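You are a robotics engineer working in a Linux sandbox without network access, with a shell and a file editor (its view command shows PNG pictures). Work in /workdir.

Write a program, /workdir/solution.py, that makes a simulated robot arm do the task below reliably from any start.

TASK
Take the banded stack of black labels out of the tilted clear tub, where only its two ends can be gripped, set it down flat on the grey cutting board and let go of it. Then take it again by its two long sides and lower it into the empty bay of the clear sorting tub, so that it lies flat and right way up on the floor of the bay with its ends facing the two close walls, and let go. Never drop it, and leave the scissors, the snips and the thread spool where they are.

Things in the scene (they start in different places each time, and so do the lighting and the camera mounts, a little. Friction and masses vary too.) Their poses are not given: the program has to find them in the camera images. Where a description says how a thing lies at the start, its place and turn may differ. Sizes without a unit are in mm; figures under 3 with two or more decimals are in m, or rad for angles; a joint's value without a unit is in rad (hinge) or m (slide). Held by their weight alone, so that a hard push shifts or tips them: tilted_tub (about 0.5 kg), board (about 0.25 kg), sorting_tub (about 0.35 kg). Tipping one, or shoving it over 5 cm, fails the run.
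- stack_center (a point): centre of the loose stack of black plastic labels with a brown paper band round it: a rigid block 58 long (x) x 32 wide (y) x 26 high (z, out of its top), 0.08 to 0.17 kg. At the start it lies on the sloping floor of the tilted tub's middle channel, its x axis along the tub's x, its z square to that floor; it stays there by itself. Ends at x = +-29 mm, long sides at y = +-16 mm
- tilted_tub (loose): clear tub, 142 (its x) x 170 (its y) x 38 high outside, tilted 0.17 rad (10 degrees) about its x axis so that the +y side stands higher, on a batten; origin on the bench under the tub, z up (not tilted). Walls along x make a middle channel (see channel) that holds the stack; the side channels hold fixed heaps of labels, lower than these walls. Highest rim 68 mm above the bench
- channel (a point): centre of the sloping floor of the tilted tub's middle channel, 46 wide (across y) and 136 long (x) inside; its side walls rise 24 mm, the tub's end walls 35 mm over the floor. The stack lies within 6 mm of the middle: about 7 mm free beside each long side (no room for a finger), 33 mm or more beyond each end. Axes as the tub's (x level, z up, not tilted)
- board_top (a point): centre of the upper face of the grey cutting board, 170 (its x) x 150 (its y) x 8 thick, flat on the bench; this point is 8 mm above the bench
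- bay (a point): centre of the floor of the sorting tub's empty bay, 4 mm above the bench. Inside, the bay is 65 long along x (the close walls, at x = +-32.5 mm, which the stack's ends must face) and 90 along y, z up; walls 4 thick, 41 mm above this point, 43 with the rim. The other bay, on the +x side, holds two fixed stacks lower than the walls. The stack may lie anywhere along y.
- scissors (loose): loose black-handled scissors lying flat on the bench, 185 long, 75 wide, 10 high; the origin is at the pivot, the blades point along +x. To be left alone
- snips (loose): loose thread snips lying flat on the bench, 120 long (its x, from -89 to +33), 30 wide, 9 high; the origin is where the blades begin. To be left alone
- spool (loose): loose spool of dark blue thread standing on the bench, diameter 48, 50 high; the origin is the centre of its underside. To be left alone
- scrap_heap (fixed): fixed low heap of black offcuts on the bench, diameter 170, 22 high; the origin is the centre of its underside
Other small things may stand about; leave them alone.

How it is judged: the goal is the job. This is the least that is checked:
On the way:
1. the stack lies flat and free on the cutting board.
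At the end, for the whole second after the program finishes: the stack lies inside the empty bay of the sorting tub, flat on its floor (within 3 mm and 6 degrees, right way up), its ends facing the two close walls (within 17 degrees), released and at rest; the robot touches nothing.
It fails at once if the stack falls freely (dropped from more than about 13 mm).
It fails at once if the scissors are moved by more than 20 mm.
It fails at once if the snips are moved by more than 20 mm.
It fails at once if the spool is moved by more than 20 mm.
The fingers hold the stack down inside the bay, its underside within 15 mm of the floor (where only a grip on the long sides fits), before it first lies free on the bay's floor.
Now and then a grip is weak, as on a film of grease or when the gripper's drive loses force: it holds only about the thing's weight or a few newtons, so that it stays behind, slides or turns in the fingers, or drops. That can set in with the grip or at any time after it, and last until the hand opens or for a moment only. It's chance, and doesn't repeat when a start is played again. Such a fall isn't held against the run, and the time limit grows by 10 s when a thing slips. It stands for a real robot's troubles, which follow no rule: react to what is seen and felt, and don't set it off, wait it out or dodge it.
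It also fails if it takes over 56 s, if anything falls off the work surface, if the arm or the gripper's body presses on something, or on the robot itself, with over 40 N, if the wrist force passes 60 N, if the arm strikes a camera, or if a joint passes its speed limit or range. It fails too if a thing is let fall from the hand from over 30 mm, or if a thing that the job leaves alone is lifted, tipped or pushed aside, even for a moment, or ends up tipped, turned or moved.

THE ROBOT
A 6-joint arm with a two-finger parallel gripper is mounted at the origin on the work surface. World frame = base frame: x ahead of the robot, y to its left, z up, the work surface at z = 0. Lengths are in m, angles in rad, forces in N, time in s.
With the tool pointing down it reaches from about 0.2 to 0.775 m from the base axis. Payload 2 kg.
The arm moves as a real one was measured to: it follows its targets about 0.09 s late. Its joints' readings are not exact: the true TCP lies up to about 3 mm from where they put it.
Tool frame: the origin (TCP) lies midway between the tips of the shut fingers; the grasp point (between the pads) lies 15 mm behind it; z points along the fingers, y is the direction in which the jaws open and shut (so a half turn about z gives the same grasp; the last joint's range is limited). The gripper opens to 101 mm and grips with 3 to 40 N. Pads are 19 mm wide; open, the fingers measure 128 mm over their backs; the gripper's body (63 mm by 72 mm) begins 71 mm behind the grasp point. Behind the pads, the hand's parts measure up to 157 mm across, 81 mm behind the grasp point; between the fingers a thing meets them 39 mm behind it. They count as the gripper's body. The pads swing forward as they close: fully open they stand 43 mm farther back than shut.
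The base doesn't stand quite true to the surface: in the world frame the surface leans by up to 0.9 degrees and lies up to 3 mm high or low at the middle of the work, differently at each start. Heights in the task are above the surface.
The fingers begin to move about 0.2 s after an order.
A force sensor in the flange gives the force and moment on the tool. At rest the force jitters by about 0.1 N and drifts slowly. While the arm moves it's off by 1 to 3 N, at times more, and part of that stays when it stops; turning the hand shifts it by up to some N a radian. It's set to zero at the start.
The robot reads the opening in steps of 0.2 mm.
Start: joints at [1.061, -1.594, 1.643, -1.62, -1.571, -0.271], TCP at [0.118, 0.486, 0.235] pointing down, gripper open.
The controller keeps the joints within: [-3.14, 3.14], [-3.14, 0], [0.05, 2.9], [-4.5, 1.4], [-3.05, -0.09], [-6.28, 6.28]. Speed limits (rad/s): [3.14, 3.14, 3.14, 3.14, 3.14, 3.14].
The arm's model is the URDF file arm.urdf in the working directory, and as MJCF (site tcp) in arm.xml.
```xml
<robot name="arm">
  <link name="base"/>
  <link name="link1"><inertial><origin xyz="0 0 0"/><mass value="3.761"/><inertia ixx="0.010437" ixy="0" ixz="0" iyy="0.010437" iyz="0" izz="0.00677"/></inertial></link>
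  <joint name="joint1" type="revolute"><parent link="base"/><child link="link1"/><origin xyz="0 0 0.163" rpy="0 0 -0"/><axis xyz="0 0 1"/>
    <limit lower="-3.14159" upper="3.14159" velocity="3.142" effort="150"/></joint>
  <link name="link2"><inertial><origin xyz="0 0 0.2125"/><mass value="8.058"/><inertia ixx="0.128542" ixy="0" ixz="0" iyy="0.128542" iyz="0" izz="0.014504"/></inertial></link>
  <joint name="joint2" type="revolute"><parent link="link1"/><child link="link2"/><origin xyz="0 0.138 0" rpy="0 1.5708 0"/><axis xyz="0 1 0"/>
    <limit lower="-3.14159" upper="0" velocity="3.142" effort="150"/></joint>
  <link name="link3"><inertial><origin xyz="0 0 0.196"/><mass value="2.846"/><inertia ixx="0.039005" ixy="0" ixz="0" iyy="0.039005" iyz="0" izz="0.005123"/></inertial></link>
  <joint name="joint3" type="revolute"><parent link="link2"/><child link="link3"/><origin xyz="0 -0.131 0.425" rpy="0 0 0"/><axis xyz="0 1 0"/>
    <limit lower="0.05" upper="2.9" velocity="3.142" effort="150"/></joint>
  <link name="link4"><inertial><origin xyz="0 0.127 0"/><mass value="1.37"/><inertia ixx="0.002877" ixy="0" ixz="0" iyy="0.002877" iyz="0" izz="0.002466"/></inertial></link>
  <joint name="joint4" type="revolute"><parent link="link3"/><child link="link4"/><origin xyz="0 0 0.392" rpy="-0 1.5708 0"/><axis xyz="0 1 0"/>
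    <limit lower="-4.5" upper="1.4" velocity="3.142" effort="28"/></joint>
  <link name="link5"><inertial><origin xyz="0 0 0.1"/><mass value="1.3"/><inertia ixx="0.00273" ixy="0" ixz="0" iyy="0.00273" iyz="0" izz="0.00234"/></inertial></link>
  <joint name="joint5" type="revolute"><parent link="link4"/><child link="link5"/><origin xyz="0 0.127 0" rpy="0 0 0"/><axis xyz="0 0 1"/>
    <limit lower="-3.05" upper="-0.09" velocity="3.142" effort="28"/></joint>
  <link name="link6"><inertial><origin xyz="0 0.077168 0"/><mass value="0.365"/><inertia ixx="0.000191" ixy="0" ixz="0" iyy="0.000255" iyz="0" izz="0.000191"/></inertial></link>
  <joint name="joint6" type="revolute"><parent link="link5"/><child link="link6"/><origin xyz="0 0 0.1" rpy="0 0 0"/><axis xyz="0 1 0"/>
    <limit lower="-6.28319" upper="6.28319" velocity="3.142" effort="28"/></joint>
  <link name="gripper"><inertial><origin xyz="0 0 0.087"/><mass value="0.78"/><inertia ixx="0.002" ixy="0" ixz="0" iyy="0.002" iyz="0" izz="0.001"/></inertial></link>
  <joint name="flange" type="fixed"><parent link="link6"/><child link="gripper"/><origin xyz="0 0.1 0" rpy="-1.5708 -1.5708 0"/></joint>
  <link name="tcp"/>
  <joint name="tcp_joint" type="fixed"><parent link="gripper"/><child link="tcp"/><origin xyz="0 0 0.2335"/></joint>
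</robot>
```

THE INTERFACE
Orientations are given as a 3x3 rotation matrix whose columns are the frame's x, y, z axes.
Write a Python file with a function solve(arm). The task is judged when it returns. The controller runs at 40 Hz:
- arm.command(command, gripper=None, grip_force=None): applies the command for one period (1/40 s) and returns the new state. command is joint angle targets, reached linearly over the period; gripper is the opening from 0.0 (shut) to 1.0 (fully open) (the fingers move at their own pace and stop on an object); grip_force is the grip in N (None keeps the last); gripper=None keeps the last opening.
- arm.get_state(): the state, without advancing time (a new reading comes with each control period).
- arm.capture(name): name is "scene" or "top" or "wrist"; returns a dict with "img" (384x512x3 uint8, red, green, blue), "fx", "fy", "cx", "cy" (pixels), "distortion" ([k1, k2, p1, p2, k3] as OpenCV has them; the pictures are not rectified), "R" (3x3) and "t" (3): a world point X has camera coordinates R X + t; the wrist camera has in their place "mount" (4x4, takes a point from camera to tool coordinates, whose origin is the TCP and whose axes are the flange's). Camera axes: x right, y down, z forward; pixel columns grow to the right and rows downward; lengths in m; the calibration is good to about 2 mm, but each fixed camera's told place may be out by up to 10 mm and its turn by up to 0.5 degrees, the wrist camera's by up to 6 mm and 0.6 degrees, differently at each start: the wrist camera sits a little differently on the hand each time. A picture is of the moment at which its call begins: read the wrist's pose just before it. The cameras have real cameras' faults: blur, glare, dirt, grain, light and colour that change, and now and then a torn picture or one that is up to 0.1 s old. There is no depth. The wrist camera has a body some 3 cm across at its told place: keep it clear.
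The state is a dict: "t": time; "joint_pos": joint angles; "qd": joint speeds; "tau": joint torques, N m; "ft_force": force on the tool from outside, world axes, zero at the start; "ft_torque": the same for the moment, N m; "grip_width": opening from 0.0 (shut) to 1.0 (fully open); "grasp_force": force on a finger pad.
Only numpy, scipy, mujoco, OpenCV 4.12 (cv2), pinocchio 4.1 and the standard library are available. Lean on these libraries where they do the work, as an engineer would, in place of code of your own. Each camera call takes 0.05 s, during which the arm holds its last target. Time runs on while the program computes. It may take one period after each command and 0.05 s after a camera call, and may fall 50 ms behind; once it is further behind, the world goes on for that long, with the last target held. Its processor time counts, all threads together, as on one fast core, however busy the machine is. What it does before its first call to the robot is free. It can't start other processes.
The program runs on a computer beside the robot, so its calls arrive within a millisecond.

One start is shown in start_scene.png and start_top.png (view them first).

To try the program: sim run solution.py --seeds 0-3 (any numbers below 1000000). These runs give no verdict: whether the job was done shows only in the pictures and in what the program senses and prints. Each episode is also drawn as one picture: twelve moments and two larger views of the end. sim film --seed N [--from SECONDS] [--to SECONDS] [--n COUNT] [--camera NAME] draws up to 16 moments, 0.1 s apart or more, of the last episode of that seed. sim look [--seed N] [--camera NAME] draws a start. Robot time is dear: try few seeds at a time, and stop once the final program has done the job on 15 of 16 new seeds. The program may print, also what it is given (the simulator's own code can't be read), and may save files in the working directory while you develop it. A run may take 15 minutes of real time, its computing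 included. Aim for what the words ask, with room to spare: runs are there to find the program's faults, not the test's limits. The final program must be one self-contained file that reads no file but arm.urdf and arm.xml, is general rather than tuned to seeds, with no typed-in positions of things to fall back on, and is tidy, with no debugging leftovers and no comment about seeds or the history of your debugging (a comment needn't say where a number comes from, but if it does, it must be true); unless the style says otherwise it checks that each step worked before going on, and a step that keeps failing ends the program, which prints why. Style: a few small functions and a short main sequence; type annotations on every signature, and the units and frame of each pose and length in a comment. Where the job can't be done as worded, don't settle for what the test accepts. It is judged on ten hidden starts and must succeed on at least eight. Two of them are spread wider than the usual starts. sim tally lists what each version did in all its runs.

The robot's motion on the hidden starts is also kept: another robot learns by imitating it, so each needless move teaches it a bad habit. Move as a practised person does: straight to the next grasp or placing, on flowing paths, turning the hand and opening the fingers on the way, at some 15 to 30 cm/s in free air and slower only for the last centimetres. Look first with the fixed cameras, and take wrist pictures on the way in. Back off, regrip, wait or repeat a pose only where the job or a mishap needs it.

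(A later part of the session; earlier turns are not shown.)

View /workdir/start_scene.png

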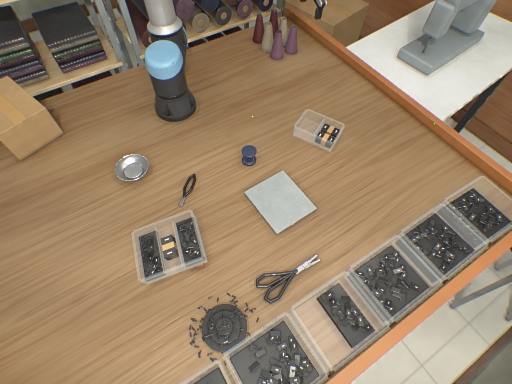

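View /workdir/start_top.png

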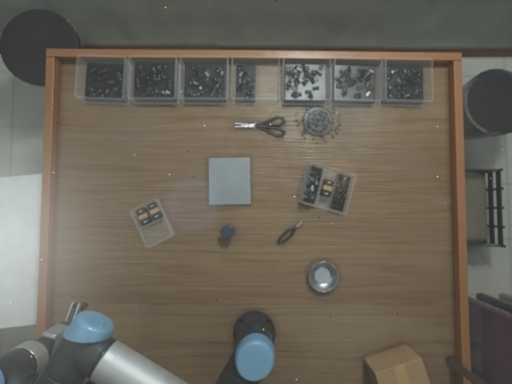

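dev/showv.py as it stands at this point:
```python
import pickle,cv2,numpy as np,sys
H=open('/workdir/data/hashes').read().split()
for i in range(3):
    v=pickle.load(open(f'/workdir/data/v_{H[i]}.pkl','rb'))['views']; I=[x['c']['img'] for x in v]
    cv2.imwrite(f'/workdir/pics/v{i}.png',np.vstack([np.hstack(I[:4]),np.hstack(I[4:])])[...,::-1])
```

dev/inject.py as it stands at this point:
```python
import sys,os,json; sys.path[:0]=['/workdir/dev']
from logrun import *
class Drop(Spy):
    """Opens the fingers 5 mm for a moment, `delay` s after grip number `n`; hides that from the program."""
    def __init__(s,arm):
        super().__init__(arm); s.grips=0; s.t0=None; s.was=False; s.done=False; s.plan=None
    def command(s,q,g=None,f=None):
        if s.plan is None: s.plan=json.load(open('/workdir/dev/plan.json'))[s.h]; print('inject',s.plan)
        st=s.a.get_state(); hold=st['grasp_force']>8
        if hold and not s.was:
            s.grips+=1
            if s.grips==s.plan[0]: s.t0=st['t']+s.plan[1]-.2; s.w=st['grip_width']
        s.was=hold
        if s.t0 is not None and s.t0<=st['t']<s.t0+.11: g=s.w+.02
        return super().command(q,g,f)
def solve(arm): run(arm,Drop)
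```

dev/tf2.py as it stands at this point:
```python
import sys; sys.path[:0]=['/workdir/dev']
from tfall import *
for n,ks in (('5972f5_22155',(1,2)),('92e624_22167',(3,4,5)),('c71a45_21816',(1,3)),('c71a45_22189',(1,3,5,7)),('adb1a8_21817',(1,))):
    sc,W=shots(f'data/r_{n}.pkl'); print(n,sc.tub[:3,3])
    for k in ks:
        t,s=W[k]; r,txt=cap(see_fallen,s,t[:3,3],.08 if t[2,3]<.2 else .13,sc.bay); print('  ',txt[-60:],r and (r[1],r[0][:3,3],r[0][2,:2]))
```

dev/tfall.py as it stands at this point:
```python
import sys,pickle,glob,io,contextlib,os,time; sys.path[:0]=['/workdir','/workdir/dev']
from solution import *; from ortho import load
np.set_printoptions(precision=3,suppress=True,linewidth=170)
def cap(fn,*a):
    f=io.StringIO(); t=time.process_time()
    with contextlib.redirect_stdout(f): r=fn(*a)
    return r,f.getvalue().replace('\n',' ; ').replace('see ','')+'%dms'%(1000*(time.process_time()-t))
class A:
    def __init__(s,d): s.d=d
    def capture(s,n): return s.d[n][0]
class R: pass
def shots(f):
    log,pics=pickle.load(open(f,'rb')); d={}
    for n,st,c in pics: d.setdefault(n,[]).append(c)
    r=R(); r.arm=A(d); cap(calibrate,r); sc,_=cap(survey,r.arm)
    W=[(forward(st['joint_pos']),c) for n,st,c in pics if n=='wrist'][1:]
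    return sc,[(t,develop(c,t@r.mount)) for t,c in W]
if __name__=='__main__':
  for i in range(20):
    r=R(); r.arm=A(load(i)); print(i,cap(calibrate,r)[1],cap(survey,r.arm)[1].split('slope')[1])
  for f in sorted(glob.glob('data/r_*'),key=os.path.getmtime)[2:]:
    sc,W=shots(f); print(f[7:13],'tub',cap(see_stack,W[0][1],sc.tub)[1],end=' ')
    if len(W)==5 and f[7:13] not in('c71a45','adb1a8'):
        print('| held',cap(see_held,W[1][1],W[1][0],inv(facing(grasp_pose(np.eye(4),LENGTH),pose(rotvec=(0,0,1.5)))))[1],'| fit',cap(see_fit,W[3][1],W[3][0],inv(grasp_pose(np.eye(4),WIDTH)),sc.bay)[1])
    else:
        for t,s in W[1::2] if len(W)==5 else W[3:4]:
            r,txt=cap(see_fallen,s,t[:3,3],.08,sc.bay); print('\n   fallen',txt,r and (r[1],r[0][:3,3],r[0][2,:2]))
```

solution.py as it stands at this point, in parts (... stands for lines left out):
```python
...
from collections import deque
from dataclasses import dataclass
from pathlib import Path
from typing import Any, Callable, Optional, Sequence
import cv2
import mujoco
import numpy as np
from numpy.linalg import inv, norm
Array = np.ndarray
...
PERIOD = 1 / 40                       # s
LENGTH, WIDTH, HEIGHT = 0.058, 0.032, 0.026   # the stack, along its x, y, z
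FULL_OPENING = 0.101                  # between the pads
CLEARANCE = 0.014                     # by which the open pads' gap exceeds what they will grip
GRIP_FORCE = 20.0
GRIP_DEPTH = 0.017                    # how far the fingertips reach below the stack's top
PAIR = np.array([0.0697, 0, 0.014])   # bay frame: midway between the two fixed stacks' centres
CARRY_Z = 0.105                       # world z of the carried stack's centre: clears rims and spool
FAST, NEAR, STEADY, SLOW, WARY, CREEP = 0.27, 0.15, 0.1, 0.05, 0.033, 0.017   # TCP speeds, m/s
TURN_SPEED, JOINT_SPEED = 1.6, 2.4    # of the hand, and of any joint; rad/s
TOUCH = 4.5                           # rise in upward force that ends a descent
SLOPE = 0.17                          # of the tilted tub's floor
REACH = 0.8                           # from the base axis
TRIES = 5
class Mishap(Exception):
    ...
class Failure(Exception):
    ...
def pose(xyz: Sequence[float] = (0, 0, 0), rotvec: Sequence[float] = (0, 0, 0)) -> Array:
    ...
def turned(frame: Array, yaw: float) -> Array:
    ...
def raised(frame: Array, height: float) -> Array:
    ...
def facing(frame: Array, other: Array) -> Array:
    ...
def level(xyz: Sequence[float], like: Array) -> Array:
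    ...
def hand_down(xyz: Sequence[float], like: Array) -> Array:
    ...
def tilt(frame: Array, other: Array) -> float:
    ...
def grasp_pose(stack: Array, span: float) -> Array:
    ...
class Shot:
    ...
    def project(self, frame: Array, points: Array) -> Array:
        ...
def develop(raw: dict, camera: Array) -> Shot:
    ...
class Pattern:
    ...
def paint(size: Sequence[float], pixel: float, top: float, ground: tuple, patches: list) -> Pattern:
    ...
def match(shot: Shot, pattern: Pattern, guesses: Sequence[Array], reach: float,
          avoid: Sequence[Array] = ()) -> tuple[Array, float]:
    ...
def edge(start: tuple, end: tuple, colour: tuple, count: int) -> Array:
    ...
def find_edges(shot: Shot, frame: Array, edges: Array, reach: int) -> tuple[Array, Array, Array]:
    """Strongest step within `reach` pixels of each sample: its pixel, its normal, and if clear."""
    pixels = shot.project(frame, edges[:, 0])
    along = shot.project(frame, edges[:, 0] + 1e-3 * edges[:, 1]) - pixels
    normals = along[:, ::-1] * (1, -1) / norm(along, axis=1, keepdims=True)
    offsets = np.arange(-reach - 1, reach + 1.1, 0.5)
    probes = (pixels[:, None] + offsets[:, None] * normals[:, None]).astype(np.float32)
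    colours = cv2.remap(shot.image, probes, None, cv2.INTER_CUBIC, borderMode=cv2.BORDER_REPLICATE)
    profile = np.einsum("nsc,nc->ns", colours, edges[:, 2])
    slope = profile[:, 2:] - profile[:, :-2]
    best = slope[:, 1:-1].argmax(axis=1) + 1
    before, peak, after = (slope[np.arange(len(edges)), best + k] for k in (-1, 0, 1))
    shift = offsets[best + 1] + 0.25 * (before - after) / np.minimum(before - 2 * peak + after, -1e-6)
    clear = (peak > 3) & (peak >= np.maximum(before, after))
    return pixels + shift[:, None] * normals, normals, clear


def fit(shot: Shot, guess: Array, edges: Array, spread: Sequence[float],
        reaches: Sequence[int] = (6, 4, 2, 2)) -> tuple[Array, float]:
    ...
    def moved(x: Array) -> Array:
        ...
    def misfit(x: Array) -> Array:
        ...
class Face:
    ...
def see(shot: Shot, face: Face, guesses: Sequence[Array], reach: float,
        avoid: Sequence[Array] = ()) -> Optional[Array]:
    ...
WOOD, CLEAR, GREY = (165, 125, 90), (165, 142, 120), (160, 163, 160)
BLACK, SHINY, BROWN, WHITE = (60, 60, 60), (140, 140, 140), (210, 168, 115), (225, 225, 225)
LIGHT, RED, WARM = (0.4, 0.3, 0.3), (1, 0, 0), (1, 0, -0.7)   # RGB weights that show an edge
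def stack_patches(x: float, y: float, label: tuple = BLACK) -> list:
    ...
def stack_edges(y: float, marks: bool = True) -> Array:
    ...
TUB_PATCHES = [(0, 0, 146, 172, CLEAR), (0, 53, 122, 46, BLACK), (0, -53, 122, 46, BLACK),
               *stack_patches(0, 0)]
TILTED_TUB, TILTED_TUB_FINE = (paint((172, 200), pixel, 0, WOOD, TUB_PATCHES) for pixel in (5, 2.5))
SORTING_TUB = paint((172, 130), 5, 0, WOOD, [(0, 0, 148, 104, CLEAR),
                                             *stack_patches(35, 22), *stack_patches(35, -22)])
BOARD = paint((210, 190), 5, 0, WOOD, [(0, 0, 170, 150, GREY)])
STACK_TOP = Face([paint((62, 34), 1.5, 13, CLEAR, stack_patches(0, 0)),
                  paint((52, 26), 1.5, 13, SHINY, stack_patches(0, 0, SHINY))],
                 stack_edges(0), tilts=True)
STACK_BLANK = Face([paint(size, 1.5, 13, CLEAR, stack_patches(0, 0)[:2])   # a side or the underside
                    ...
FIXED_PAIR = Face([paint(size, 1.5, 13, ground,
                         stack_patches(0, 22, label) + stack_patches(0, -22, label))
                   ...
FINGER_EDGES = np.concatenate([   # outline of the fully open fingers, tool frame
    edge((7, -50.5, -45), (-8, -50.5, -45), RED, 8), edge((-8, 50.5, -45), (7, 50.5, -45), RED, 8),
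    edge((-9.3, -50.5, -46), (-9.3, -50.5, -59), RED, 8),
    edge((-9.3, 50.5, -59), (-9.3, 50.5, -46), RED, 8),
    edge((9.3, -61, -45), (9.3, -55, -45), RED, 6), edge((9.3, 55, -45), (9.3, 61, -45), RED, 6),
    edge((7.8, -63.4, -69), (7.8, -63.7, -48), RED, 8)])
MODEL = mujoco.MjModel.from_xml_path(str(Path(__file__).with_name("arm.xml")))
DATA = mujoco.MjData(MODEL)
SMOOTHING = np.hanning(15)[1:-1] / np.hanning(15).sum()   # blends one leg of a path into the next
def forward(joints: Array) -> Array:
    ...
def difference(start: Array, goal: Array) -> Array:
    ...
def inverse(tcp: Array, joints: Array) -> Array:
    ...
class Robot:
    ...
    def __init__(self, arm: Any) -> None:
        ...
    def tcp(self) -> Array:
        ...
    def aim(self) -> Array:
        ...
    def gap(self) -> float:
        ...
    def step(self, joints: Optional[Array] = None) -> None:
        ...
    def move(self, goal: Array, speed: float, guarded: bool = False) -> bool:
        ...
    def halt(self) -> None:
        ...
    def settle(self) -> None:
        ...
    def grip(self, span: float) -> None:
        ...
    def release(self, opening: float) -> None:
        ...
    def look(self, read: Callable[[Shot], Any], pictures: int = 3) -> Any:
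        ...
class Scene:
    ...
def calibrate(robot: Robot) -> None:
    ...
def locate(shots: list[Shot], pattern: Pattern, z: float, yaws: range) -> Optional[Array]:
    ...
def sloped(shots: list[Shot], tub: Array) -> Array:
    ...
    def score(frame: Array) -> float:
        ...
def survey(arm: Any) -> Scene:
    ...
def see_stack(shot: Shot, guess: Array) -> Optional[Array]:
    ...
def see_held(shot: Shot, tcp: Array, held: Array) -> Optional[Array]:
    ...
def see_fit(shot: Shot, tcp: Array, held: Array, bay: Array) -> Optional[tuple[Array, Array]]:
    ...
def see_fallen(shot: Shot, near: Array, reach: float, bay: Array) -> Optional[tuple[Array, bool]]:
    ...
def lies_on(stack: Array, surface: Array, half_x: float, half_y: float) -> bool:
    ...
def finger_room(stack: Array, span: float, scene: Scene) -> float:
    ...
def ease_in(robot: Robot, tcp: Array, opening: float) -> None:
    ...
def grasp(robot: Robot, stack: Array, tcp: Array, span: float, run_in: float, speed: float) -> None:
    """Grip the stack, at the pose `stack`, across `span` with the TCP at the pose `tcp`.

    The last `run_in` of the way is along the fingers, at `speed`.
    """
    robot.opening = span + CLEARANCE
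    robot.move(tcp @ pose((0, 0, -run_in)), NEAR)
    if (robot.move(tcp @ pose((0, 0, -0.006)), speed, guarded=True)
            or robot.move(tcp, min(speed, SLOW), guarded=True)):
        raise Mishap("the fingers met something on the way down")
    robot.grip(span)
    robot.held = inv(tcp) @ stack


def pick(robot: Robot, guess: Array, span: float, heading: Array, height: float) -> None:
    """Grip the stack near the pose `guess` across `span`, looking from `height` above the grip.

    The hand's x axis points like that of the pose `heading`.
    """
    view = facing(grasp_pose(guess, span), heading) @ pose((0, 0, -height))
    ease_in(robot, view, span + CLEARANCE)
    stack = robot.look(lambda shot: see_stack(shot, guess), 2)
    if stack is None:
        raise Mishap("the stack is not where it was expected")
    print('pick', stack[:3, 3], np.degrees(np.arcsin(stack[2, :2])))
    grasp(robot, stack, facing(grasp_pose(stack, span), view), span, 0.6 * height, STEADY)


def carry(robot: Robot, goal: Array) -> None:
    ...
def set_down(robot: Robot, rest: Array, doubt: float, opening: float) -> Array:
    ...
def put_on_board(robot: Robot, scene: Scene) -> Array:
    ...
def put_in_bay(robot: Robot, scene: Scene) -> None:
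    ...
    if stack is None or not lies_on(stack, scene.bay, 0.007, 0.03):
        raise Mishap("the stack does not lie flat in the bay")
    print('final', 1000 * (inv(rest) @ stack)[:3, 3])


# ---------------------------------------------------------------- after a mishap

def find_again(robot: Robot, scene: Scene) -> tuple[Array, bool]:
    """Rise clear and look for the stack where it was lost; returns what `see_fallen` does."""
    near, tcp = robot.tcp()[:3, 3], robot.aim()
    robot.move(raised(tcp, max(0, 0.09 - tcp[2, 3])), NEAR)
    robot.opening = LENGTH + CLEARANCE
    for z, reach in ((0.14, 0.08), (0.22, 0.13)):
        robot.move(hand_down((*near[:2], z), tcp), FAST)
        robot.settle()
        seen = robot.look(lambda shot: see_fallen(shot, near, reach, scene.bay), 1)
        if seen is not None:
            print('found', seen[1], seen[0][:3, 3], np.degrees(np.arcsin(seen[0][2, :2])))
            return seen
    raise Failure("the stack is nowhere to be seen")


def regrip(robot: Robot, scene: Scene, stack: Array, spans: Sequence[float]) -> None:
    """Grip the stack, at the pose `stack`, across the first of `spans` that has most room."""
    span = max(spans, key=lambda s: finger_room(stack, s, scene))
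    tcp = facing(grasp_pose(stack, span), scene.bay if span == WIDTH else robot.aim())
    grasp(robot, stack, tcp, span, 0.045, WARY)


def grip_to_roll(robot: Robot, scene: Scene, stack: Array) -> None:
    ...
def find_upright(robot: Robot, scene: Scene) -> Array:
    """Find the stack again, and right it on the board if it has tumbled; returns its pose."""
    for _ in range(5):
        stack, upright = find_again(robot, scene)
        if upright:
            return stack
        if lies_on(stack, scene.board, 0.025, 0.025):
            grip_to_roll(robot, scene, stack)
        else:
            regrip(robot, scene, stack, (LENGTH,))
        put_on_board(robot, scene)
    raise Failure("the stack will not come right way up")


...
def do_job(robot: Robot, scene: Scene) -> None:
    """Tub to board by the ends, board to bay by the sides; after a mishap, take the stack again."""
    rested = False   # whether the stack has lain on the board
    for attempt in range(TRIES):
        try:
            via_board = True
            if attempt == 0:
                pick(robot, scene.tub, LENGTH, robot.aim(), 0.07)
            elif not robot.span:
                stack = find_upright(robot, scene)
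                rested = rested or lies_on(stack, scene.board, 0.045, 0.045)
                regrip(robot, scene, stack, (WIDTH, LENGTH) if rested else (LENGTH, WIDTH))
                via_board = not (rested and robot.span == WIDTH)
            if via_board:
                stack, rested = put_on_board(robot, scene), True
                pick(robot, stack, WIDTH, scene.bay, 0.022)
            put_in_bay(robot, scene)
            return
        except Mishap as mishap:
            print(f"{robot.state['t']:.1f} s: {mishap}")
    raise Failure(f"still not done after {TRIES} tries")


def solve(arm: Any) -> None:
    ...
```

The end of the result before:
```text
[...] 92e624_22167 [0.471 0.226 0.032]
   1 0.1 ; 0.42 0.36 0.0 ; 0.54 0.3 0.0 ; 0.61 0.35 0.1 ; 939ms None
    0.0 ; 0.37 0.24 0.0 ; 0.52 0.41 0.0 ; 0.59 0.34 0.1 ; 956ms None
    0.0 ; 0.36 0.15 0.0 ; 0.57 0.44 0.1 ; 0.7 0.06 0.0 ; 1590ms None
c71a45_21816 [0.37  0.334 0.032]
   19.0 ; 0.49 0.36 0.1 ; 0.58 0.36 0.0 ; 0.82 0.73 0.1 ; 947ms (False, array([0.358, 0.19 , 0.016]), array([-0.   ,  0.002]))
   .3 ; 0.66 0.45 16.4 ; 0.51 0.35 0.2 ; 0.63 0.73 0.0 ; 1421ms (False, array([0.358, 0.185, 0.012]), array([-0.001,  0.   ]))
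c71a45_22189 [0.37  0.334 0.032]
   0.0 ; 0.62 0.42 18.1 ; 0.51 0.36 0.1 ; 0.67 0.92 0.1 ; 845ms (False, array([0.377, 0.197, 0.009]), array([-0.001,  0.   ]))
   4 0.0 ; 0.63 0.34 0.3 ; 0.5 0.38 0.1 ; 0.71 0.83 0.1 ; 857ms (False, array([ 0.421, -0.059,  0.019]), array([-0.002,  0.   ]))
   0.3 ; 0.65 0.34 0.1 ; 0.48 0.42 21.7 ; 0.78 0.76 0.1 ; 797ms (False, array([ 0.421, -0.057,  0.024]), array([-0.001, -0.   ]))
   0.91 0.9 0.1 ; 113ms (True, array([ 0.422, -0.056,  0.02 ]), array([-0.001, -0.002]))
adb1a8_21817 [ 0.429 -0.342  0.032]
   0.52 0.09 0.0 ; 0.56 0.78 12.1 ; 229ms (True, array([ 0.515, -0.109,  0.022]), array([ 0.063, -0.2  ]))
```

```bash
cd /workdir; python - <<'E'
s=open('solution.py').read()
s=s.replace('''        else:
            regrip(robot, scene, stack, (LENGTH,))''','''        else:   # without the marks its height is less sure, so grip it a little high
            regrip(robot, scene, raised(stack, 0.004), (LENGTH,))''')
open('solution.py','w').write(s)
import json
H=open('/workdir/data/hashes').read().split()
json.dump({H[14]:[1,.6],H[16]:[2,2.55],H[17]:[2,.5],H[18]:[2,1.15]},open('/workdir/dev/plan.json','w'))
E
sim run dev/inject.py --seeds 14,16,17,18 | grep -v -e locate -e '^    see' -e slope -e fingers\ 0
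```

```text
seed 14: ran (18.91 s, 3.98 s of it while the program computed)
  peaks (forces smoothed over 0.04 s; joint_speed as a share of its limit): {'wrist_N': 35.23, 'joint_speed': 0.5}
  printed:
    inject [1, 0.6]
    pick [ 0.451 -0.173  0.033] [-0.074  9.771]
    5.5 s: the stack slipped out of the fingers
    found False [ 0.456 -0.165  0.048] [-0.025 -0.13 ]
    10.2 s: no firm grip (the fingers stopped at 42 mm)
    found False [ 0.404 -0.106  0.003] [ 0.026 -0.006]
    13.6 s: the fingers met something on the way down
    stopped: the stack is nowhere to be seen
    log 5972f5_22289
seed 16: ran (21.77 s, 0.7 s of it while the program computed)
  peaks (forces smoothed over 0.04 s; joint_speed as a share of its limit): {'wrist_N': 21.85, 'joint_speed': 0.51}
  printed:
    inject [2, 2.55]
    pick [ 0.604 -0.356  0.037] [0.153 9.635]
    held change [-0.235  0.068  1.171 -0.005  0.31  -0.041]
    landed True [-0.049  0.004  4.237]
    pick [ 0.563 -0.016  0.026] [-0.066  0.041]
    held change [-0.383  0.213  1.597 -0.141 -0.34   0.04 ]
    landed True [-0.06  -0.018 36.573]
    13.4 s: the stack was knocked or lost on the way down
    13.6 s: the stack slipped out of the fingers
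    found True [0.583 0.325 0.02 ] [-0.011  0.024]
    15.7 s: the fingers met something on the way down
    found True [0.583 0.325 0.02 ] [0.077 0.036]
    18.1 s: the fingers met something on the way down
    found True [0.583 0.325 0.019] [-0.065  0.023]
    20.5 s: the fingers met something on the way down
    stopped: still not done after 5 tries
    log 9bfaf4_22290
seed 17: ran (17.71 s, 0.46 s of it while the program computed)
  peaks (forces smoothed over 0.04 s; joint_speed as a share of its limit): {'wrist_N': 18.64, 'joint_speed': 0.51}
  printed:
    inject [2, 0.5]
    pick [0.478 0.272 0.036] [0.127 9.817]
    held change [-0.203 -0.157  0.822 -0.103  0.413  0.076]
    landed True [-0.043 -0.015  1.697]
    pick [ 0.554 -0.031  0.023] [0.048 0.095]
    9.4 s: the stack slipped out of the fingers
    found True [ 0.541 -0.039  0.023] [-0.063  0.052]
    held change [-0.364 -0.008  0.797  0.151 -0.066  0.106]
    landed True [ 0.035 -0.058  0.568]
    final [0.259 0.01  0.657]
    done: the stack lies flat in the bay
    log ab8fa0_22286
seed 18: ran (49.91 s, 2.83 s of it while the program computed)
  peaks (forces smoothed over 0.04 s; joint_speed as a share of its limit): {'wrist_N': 16.01, 'joint_speed': 0.57}
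  printed:
    inject [2, 1.15]
    pick [ 0.528 -0.159  0.033] [0.032 9.754]
    held change [-0.253 -0.333  0.974  0.098 -0.03   0.214]
    landed True [0.02  0.01  3.887]
    pick [0.586 0.106 0.025] [0.149 0.049]
    11.1 s: the stack slipped out of the fingers
    found False [0.45  0.183 0.015] [0.052 0.043]
    landed True [-0.13   0.016  4.938]
    found False [0.586 0.105 0.024] [ 0.061 -0.001]
    landed True [ 0.167 -0.021  6.558]
    found True [0.586 0.109 0.03 ] [2.123 8.258]
    29.2 s: no firm grip (the fingers stopped at 27 mm)
    found True [0.585 0.112 0.029] [-1.551 12.517]
    33.4 s: no firm grip (the fingers stopped at 28 mm)
    found False [0.585 0.114 0.028] [-0.033  0.006]
    held change [-2.732 -0.246  2.753 -0.697  0.055  0.594]
    landed True [ 0.073 -0.01   4.181]
    found True [0.586 0.106 0.026] [0.127 0.002]
    held change [-0.807 -0.001  2.007  0.087  0.057 -0.001]
    landed True [-0.039 -0.013  2.977]
    final [-0.125  0.237  4.373]
    done: the stack lies flat in the bay
    log 347e27_22325
seed 14 drawn, picture: /workdir/pics/film_48_14.png
seed 16 drawn, picture: /workdir/pics/film_48_16.png
seed 17 drawn, picture: /workdir/pics/film_48_17.png
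seed 18 drawn, picture: /workdir/pics/film_48_18.png
4 run
```

```bash
cd /workdir; python dev/plot.py 5972f5_22289 9bfaf4_22290; cp pics/p.png pics/p2.png; python dev/plot.py 347e27
```

View /workdir/pics/p2.png

View /workdir/pics/p.png

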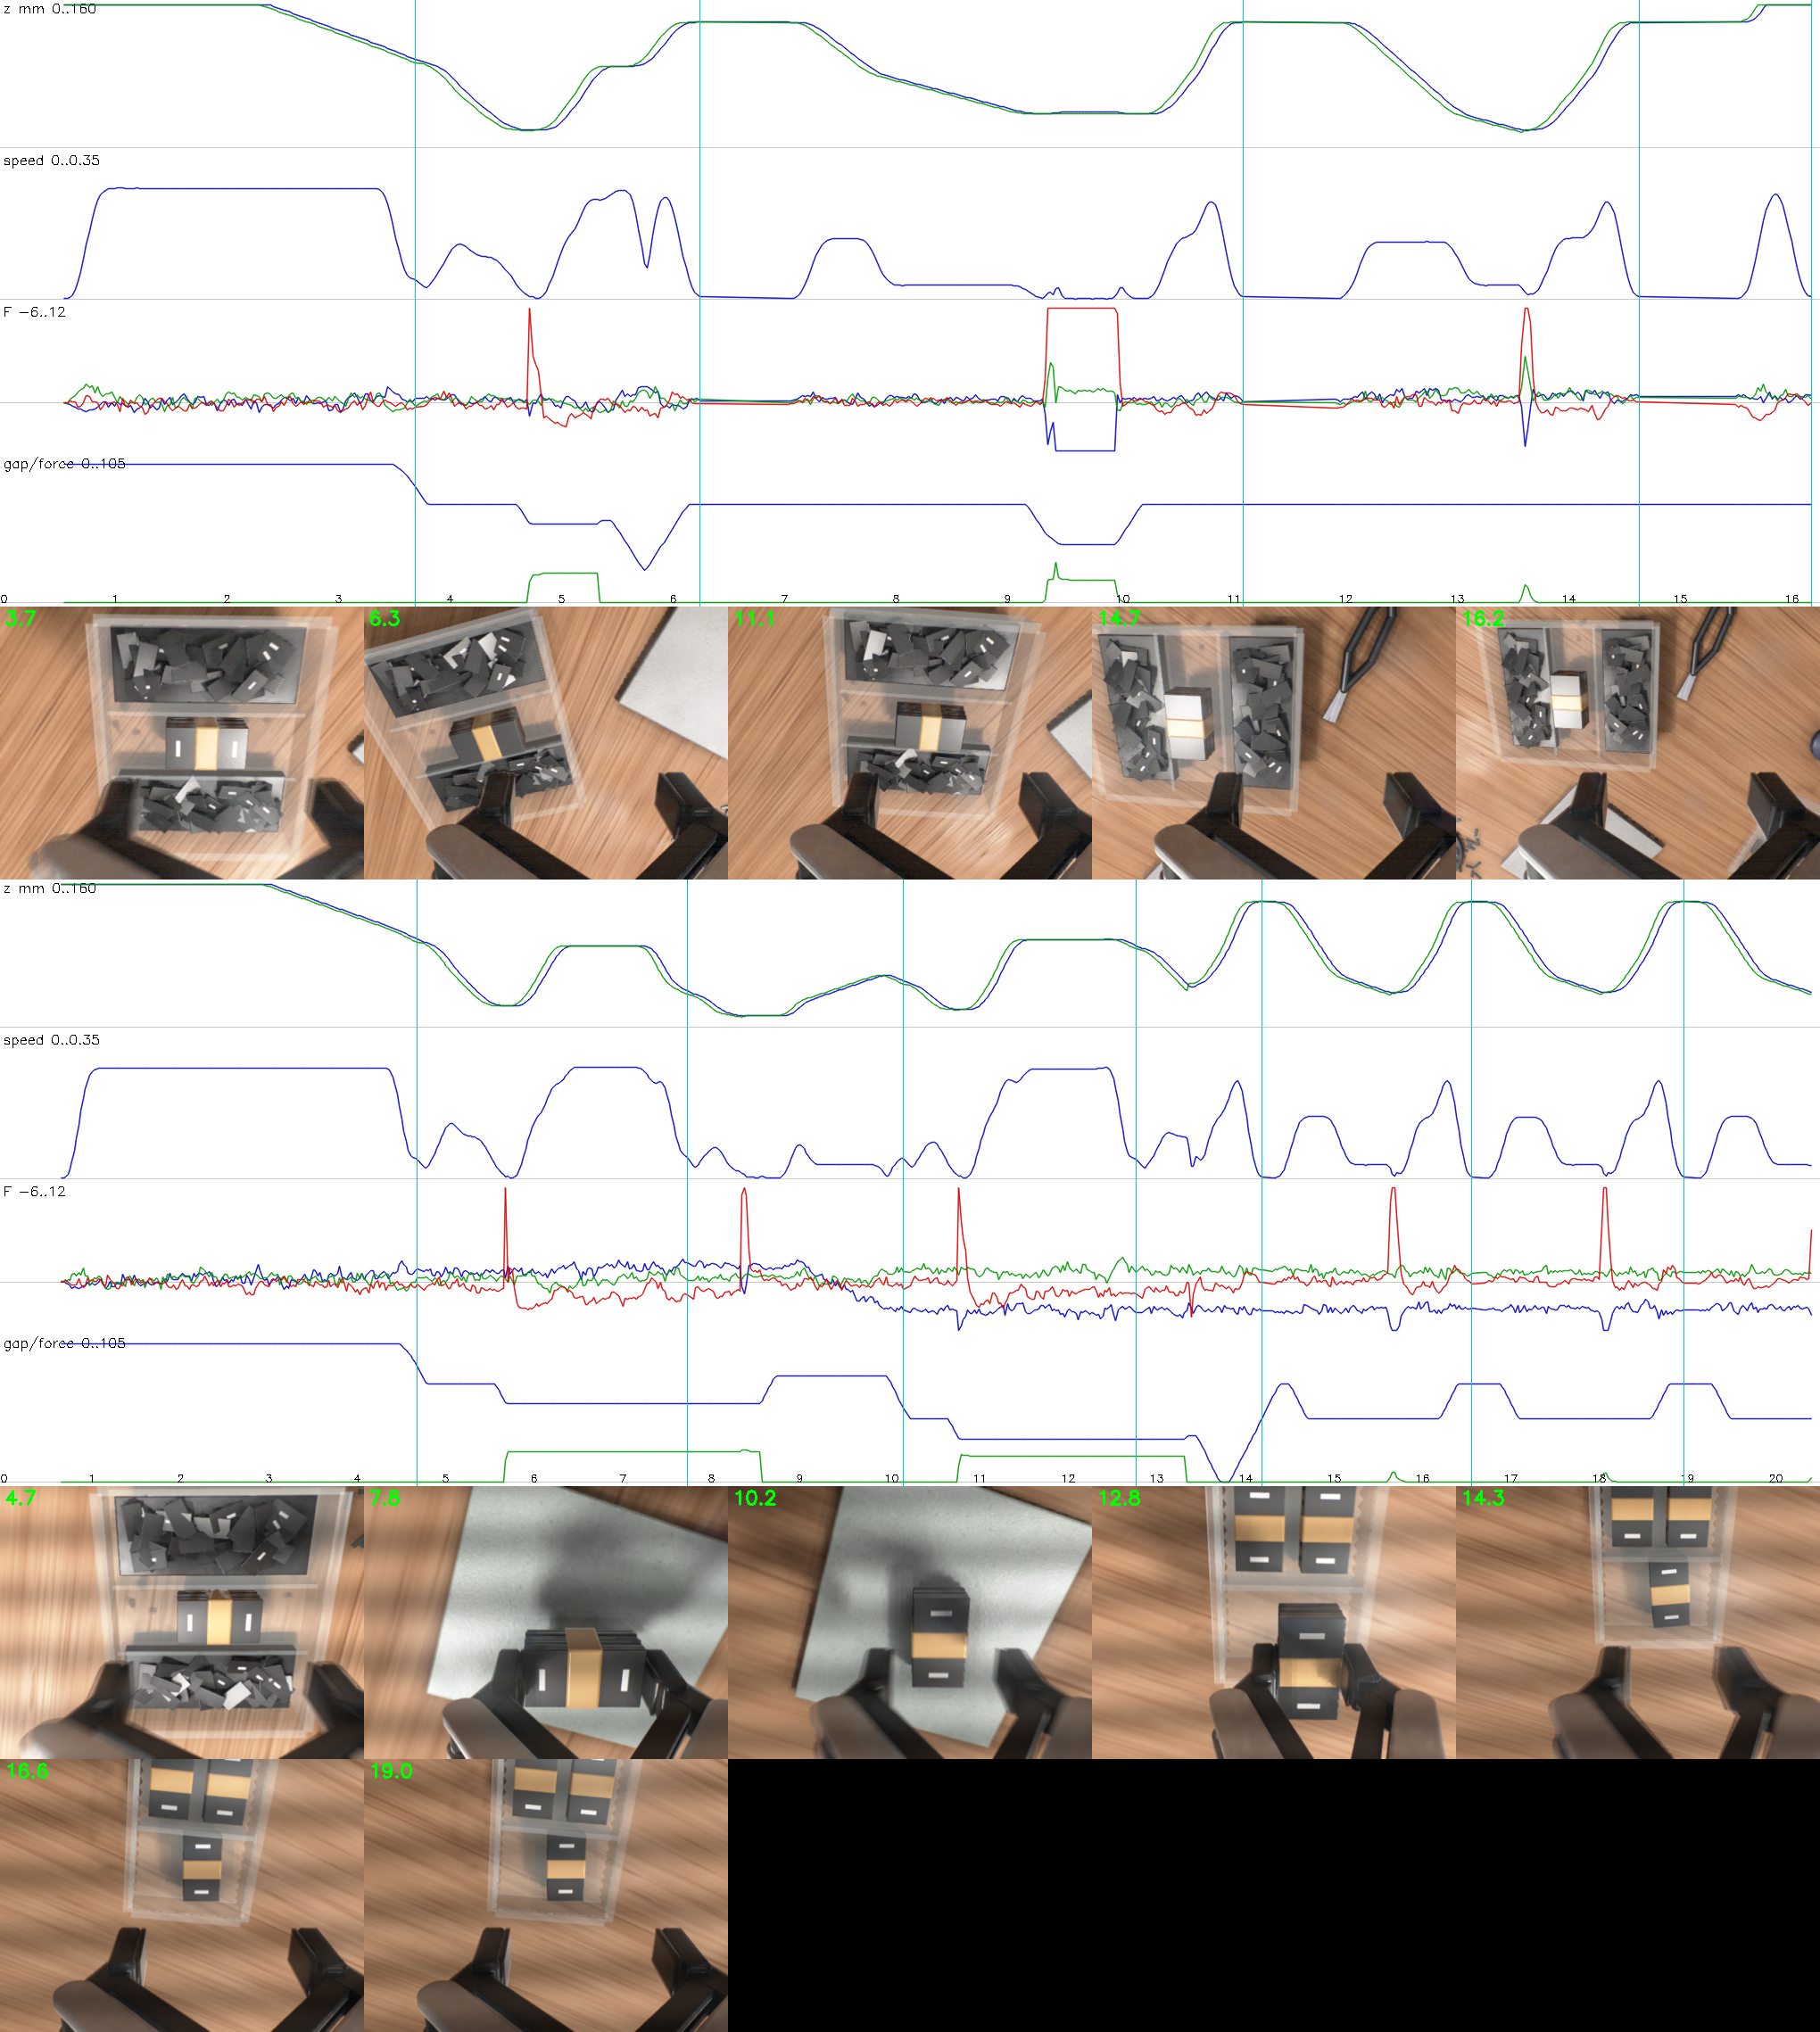

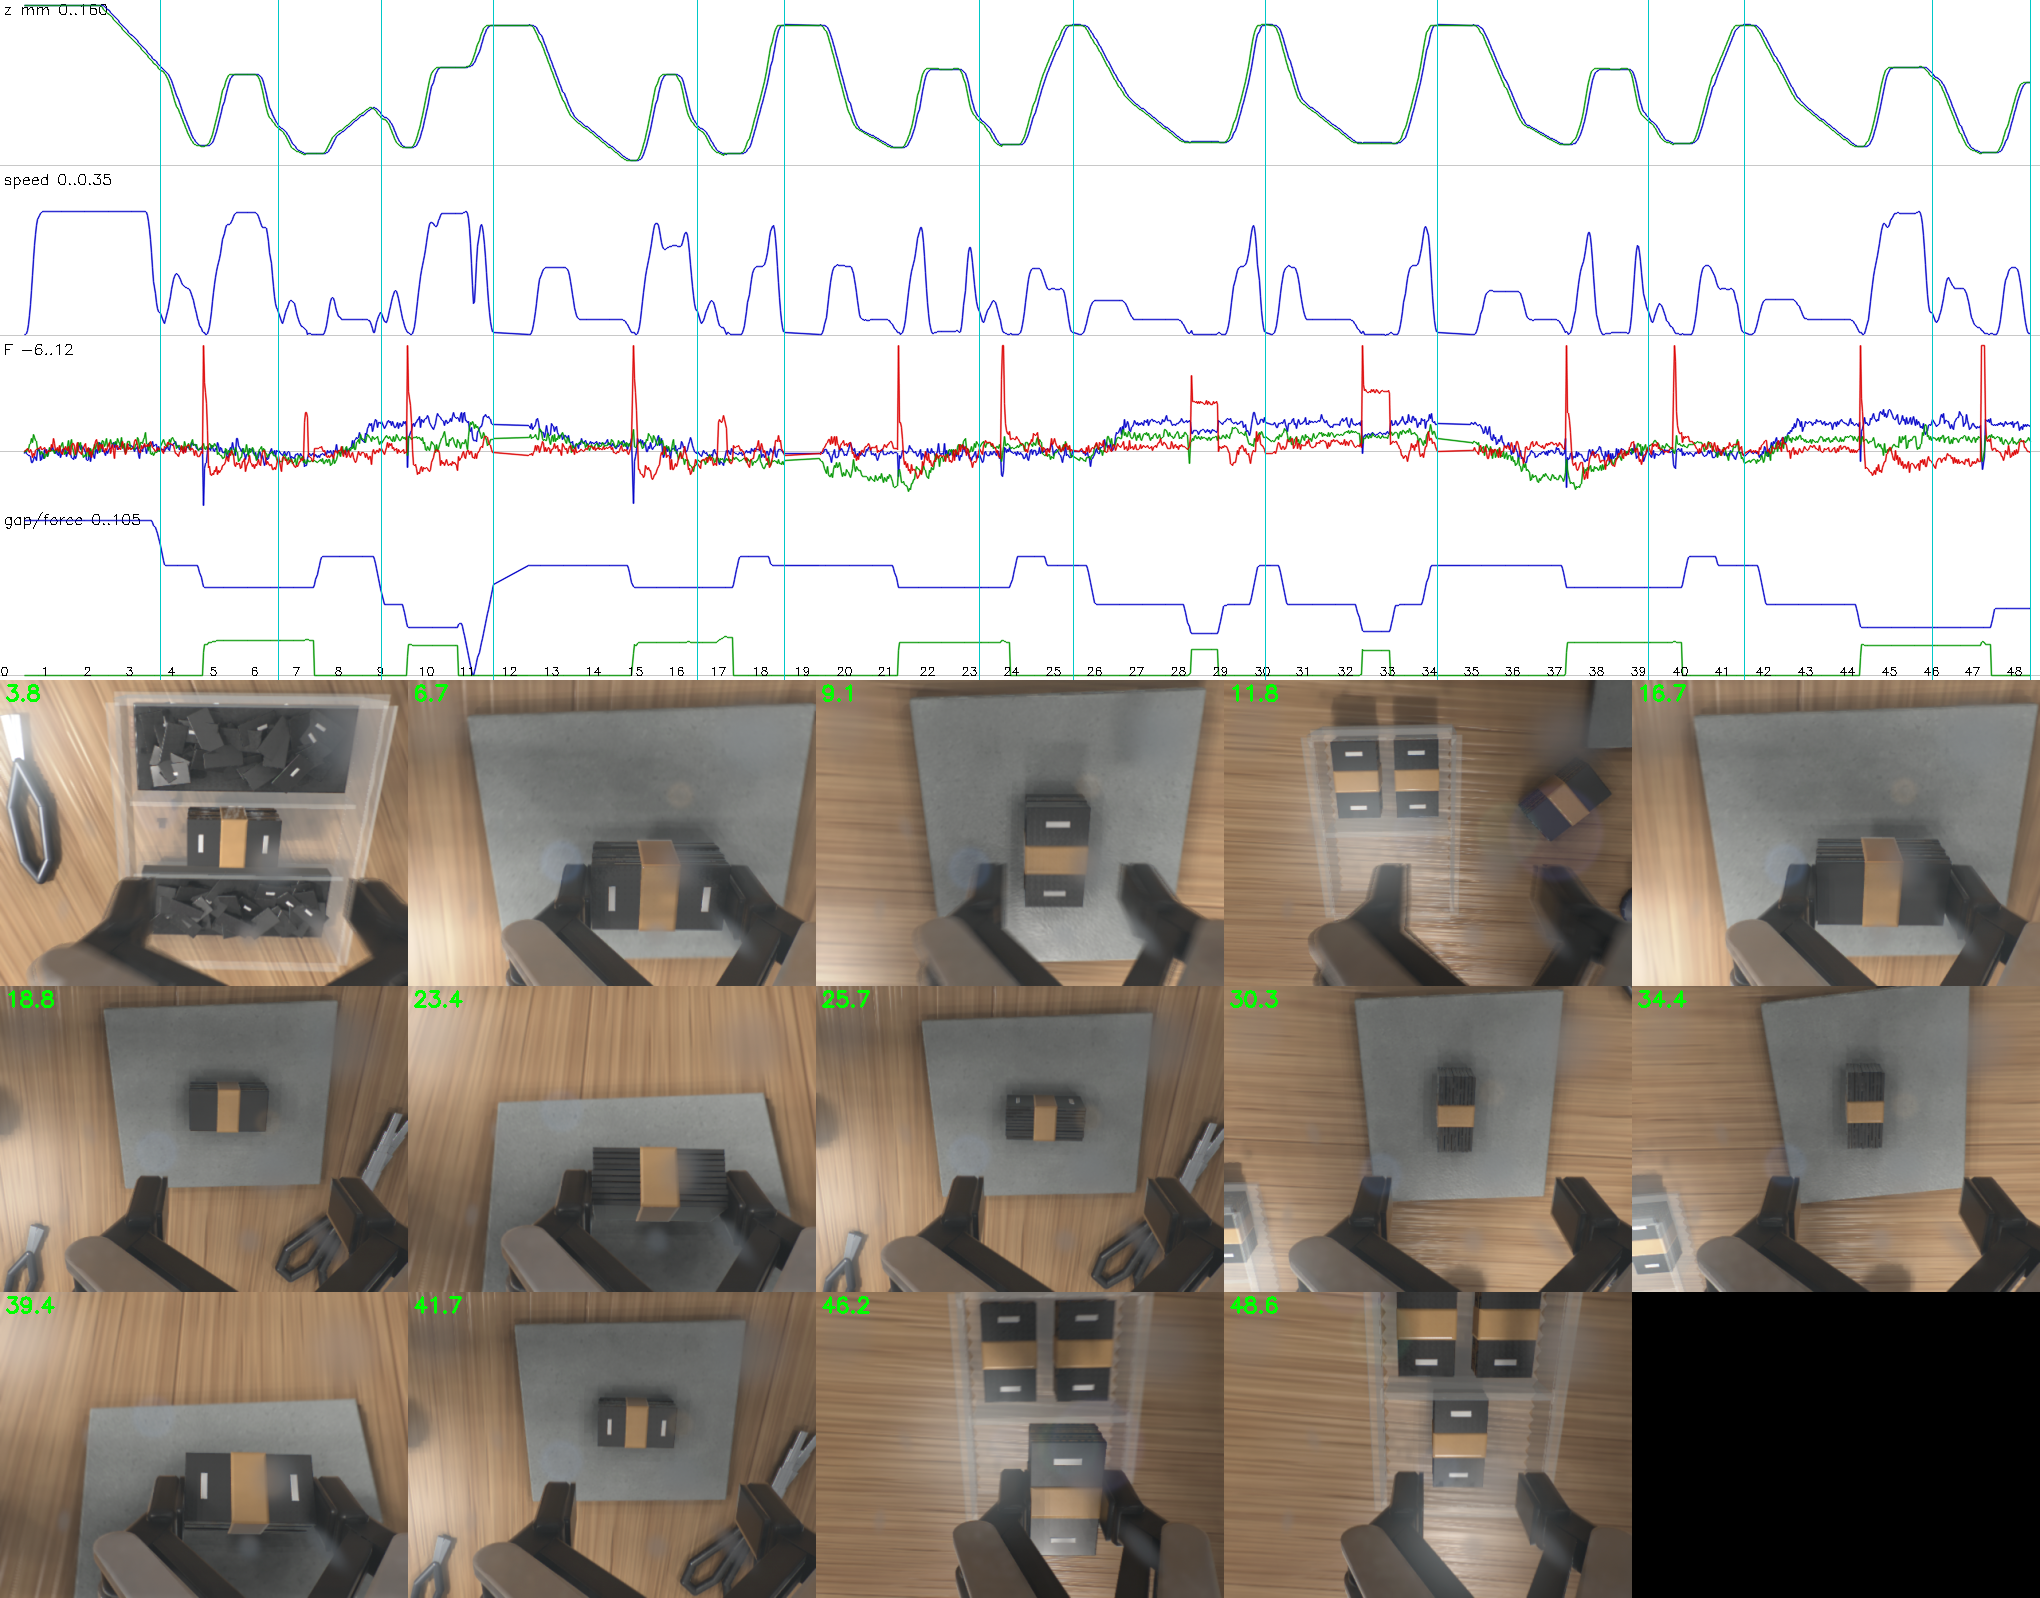

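```bash
cd /workdir; python - <<'E'
s=open('solution.py').read()
def rep(a,b):
    global s
    assert s.count(a)==1,a
    s=s.replace(a,b)
def between(a,b,new):
    global s
    i=s.index(a); j=s.index(b,i) if b else len(s); s=s[:i]+new+s[j:]
rep("clear = (peak > 3) & (peak >= np.maximum(before, after))","clear = (peak > max(3, 0.2 * np.percentile(peak, 85))) & (peak >= np.maximum(before, after))")
rep('''    robot.opening = span + CLEARANCE
    robot.move(tcp @''','''    robot.move(tcp @''')
rep('''def pick(robot: Robot, guess: Array, span: float, heading: Array, height: float) -> None:''','''def pick(robot: Robot, guess: Array, span: float, heading: Array, height: float) -> Array:''')
rep("    The hand's x axis points like that of the pose `heading`.\n","    The hand's x axis points like that of the pose `heading`. Returns the stack's pose as seen.\n")
rep("0.6 * height, STEADY)\n","0.6 * height, STEADY)\n    return stack\n")
rep("                pick(robot, scene.tub,","                scene.tub = pick(robot, scene.tub,")
between("def find_again(","    for z, reach",'''def rise_clear(robot: Robot) -> None:
    """Take the hand straight up until it is above the rims."""
    robot.move(raised(robot.aim(), max(0, 0.09 - robot.aim()[2, 3])), NEAR)


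def bedded(stack: Array, tub: Array) -> Array:
    """The pose `stack`, laid on the channel's floor if it is in the channel of the pose `tub`."""
    x, y, z = (inv(tub) @ stack)[:3, 3]
    if abs(x) < 0.04 and abs(y) < 0.012 and abs(z) < 0.016 and tilt(stack, tub) < 0.3:
        return tub @ level((x, y, 0), inv(tub) @ stack)
    return stack


def find_again(robot: Robot, scene: Scene) -> tuple[Array, bool]:
    """Look for the stack from above where it was lost; returns its pose and if its top is up."""
    near, tcp = robot.tcp()[:3, 3], robot.aim()
    rise_clear(robot)
    robot.opening = LENGTH + CLEARANCE
''')
rep("            return seen\n","            return bedded(seen[0], scene.tub), seen[1]\n")
rep('''    span = max(spans, key=lambda s: finger_room(stack, s, scene))
''','''    in_bay = lies_on(stack, scene.bay, 0.007, 0.035)
    if in_bay and not lies_on(stack, scene.bay, 0.007, 0.01):
        raise Failure("the stack fell flat into the bay, too near a wall to be taken again")
    span = max(spans, key=lambda s: finger_room(stack, s, scene))
    robot.opening = span + (CLEARANCE / 2 if in_bay else CLEARANCE)
''')
rep('''        else:   # without the marks its height is less sure, so grip it a little high
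            regrip(robot, scene, raised(stack, 0.004), (LENGTH,))''','''        else:
            regrip(robot, scene, stack, (LENGTH,))''')
rep('''    raise Failure(f"still not done''','''    rise_clear(robot)
    robot.settle()
    raise Failure(f"still not done''')
rep("TRIES = 5","TRIES = 6")
open('solution.py','w').write(s)
import json
H=open('/workdir/data/hashes').read().split()
json.dump({H[14]:[1,.6],H[16]:[2,2.55],H[19]:[1,.45],H[18]:[2,1.15]},open('/workdir/dev/plan.json','w'))
E
sed -i "s/('adb1a8_21817',(1,)))/('adb1a8_21817',(1,3)),('347e27_22325',(3,5,7,8,9,11)),('5972f5_22289',(1,2,3)))/" dev/tf2.py; python dev/tf2.py | cut -c1-150
sed -i 's/getmtime)\[2:\]/getmtime)[2:14]/' dev/tfall.py; python dev/tfall.py | grep -v fallen | cut -c1-140
```

```text
5972f5_22155 [ 0.449 -0.167  0.032]
   19.1 ; 0.38 0.16 0.2 ; 0.66 0.32 0.0 ; 0.91 0.65 0.1 ; 719ms (False, array([ 0.459, -0.176,  0.028]), array([0.001, 0.001]))
   .6 ; 0.42 0.32 23.9 ; 0.68 0.57 0.1 ; 0.92 0.68 0.0 ; 1239ms (False, array([ 0.459, -0.176,  0.028]), array([-0.,  0.]))
92e624_22167 [0.471 0.226 0.032]
    0.1 ; 0.42 0.29 0.0 ; 0.54 0.28 0.0 ; 0.61 0.32 0.1 ; 715ms None
    0.0 ; 0.37 0.23 0.0 ; 0.52 0.26 0.0 ; 0.59 0.29 0.1 ; 663ms None
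   0.0 ; 0.37 0.23 24.8 ; 0.57 0.41 0.0 ; 0.7 0.12 0.0 ; 1087ms None
c71a45_21816 [0.37  0.334 0.032]
    0.3 ; 0.49 0.35 0.3 ; 0.58 0.34 0.0 ; 0.82 0.69 0.1 ; 713ms (False, array([0.357, 0.185, 0.01 ]), array([-0.002, -0.   ]))
   .3 ; 0.66 0.43 17.0 ; 0.51 0.34 0.1 ; 0.63 0.74 0.1 ; 1093ms (False, array([0.357, 0.184, 0.008]), array([-0.001, -0.   ]))
c71a45_22189 [0.37  0.334 0.032]
    0.1 ; 0.62 0.35 0.3 ; 0.51 0.37 0.1 ; 0.67 0.82 0.1 ; 652ms (False, array([0.377, 0.195, 0.009]), array([-0.001,  0.   ]))
   7 0.0 ; 0.63 0.35 0.1 ; 0.5 0.33 0.1 ; 0.71 0.82 0.1 ; 686ms (False, array([ 0.421, -0.059,  0.018]), array([-0.001,  0.   ]))
   6 0.1 ; 0.65 0.29 0.1 ; 0.48 0.3 0.1 ; 0.78 0.77 0.0 ; 621ms (False, array([ 0.421, -0.057,  0.024]), array([-0.001,  0.   ]))
   0.91 0.81 0.0 ; 85ms (True, array([ 0.422, -0.056,  0.019]), array([ 0.001, -0.   ]))
adb1a8_21817 [ 0.429 -0.342  0.032]
   0.52 0.09 0.0 ; 0.56 0.74 12.5 ; 168ms (True, array([ 0.515, -0.109,  0.022]), array([ 0.07 , -0.205]))
   0.48 0.13 0.0 ; 0.63 0.7 0.1 ; 285ms (True, array([ 0.514, -0.112,  0.018]), array([ 0.001, -0.001]))
347e27_22325 [ 0.532 -0.153  0.032]
   0.3 ; 0.67 0.41 21.6 ; 0.48 0.4 16.4 ; 0.76 0.74 0.1 ; 614ms (False, array([0.45 , 0.182, 0.014]), array([ 0.001, -0.001]))
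   21.0 ; 0.71 0.37 0.1 ; 0.54 0.33 0.1 ; 0.77 0.81 0.1 ; 604ms (False, array([0.586, 0.105, 0.024]), array([ 0.001, -0.   ]))
   25.5 ; 0.66 0.58 20.3 ; 0.5 0.5 26.1 ; 0.77 0.74 0.2 ; 605ms (False, array([0.586, 0.108, 0.03 ]), array([ 0.003, -0.001]))
   .1 ; 0.58 0.55 23.2 ; 0.43 0.55 23.2 ; 0.79 0.67 0.0 ; 613ms (False, array([0.586, 0.112, 0.031]), array([0.   , 0.001]))
   .0 ; 0.59 0.44 15.3 ; 0.46 0.43 27.6 ; 0.79 0.63 0.0 ; 622ms (False, array([0.586, 0.114, 0.029]), array([ 0., -0.]))
   0.86 0.83 0.1 ; 88ms (True, array([0.586, 0.106, 0.025]), array([ 0.002, -0.   ]))
5972f5_22289 [ 0.449 -0.167  0.032]
   9.0 ; 0.38 0.26 25.8 ; 0.66 0.47 0.0 ; 0.92 0.66 0.1 ; 751ms (False, array([ 0.458, -0.176,  0.029]), array([0.001, 0.001]))
   22.7 ; 0.44 0.38 0.2 ; 0.51 0.53 0.0 ; 0.72 0.75 0.2 ; 753ms (False, array([ 0.461, -0.174,  0.034]), array([-0.003, -0.001]))
   3 0.1 ; 0.37 0.2 0.0 ; 0.43 0.39 0.1 ; 0.56 0.23 0.0 ; 786ms None
0 fingers 0.94 ; 20ms  [1.39, 1.16] ; 381ms
1 fingers 0.93 ; 5ms  [1.61, 1.44] ; 542ms
2 fingers 0.88 ; 5ms  [1.44, 1.18] ; 373ms
3 fingers 0.93 ; 5ms  [1.63, 1.57] ; 380ms
4 fingers 0.92 ; 5ms  [1.63, 1.21] ; 368ms
5 fingers 0.9 ; 5ms  [1.63, 1.52] ; 552ms
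6 fingers 0.96 ; 5ms  [1.44, 1.25] ; 378ms
7 fingers 0.81 ; 5ms  [1.68, 1.6] ; 385ms
8 fingers 0.91 ; 6ms  [1.47, 1.1] ; 412ms
9 fingers 0.91 ; 5ms  [1.62, 1.53] ; 418ms
10 fingers 0.91 ; 6ms  [1.3, 1.05] ; 411ms
11 fingers 0.9 ; 5ms  [1.56, 1.14] ; 399ms
12 fingers 0.83 ; 5ms  [1.28, 1.13] ; 399ms
13 fingers 0.81 ; 5ms  [1.63, 1.54] ; 586ms
14 fingers 0.9 ; 5ms  [1.46, 1.26] ; 400ms
15 fingers 0.9 ; 5ms  [1.64, 1.46] ; 392ms
16 fingers 0.84 ; 5ms  [1.06, 0.96] ; 482ms
17 fingers 0.9 ; 5ms  [1.33, 1.13] ; 395ms
18 fingers 0.97 ; 6ms  [1.39, 1.36] ; 388ms
19 fingers 0.91 ; 5ms  [1.28, 1.23] ; 366ms
f65c80 tub 0.94 0.84 0.2 ; 12ms | held 0.88 0.71 0.3 ; 4ms | fit 0.8 0.88 0.2 ; 0.63 0.72 0.1 ; 17ms
a2342c tub 0.88 0.89 0.3 ; 12ms | held 0.84 0.78 0.4 ; 4ms | fit 0.74 0.85 0.1 ; 0.73 0.73 0.1 ; 16ms
5874b4 tub 0.87 0.9 0.1 ; 12ms | held 0.81 0.8 0.2 ; 4ms | fit 0.68 0.86 0.3 ; 0.66 0.8 0.1 ; 17ms
42d4c2 tub 0.91 0.82 0.2 ; 12ms | held 0.73 0.76 0.2 ; 4ms | fit 0.67 0.85 0.1 ; 0.49 0.72 0.3 ; 17ms
799d08 tub 0.82 0.79 0.1 ; 13ms | held 0.79 0.7 0.5 ; 4ms | fit 0.7 0.88 0.1 ; 0.69 0.71 0.3 ; 17ms
af175b tub 0.89 0.9 0.1 ; 13ms | held 0.77 0.76 0.4 ; 4ms | fit 0.83 0.87 0.2 ; 0.82 0.84 0.1 ; 17ms
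1ea475 tub 0.9 0.83 0.2 ; 13ms | held 0.79 0.76 0.3 ; 4ms | fit 0.78 0.86 0.2 ; 0.7 0.75 0.4 ; 17ms
c9566f tub 0.9 0.88 0.2 ; 13ms | held 0.87 0.8 3.1 ; 4ms | fit 0.77 0.89 0.2 ; 0.65 0.72 0.1 ; 16ms
c71a45 tub 0.81 0.83 0.2 ; 12ms 

adb1a8 tub 0.56 0.77 0.2 ; 13ms 

4b99c8 tub 0.88 0.79 0.1 ; 13ms | held 0.7 0.66 0.2 ; 5ms | fit 0.75 0.88 0.1 ; 0.66 0.7 0.2 ; 17ms
f2a4fc tub 0.95 0.89 0.2 ; 13ms
```

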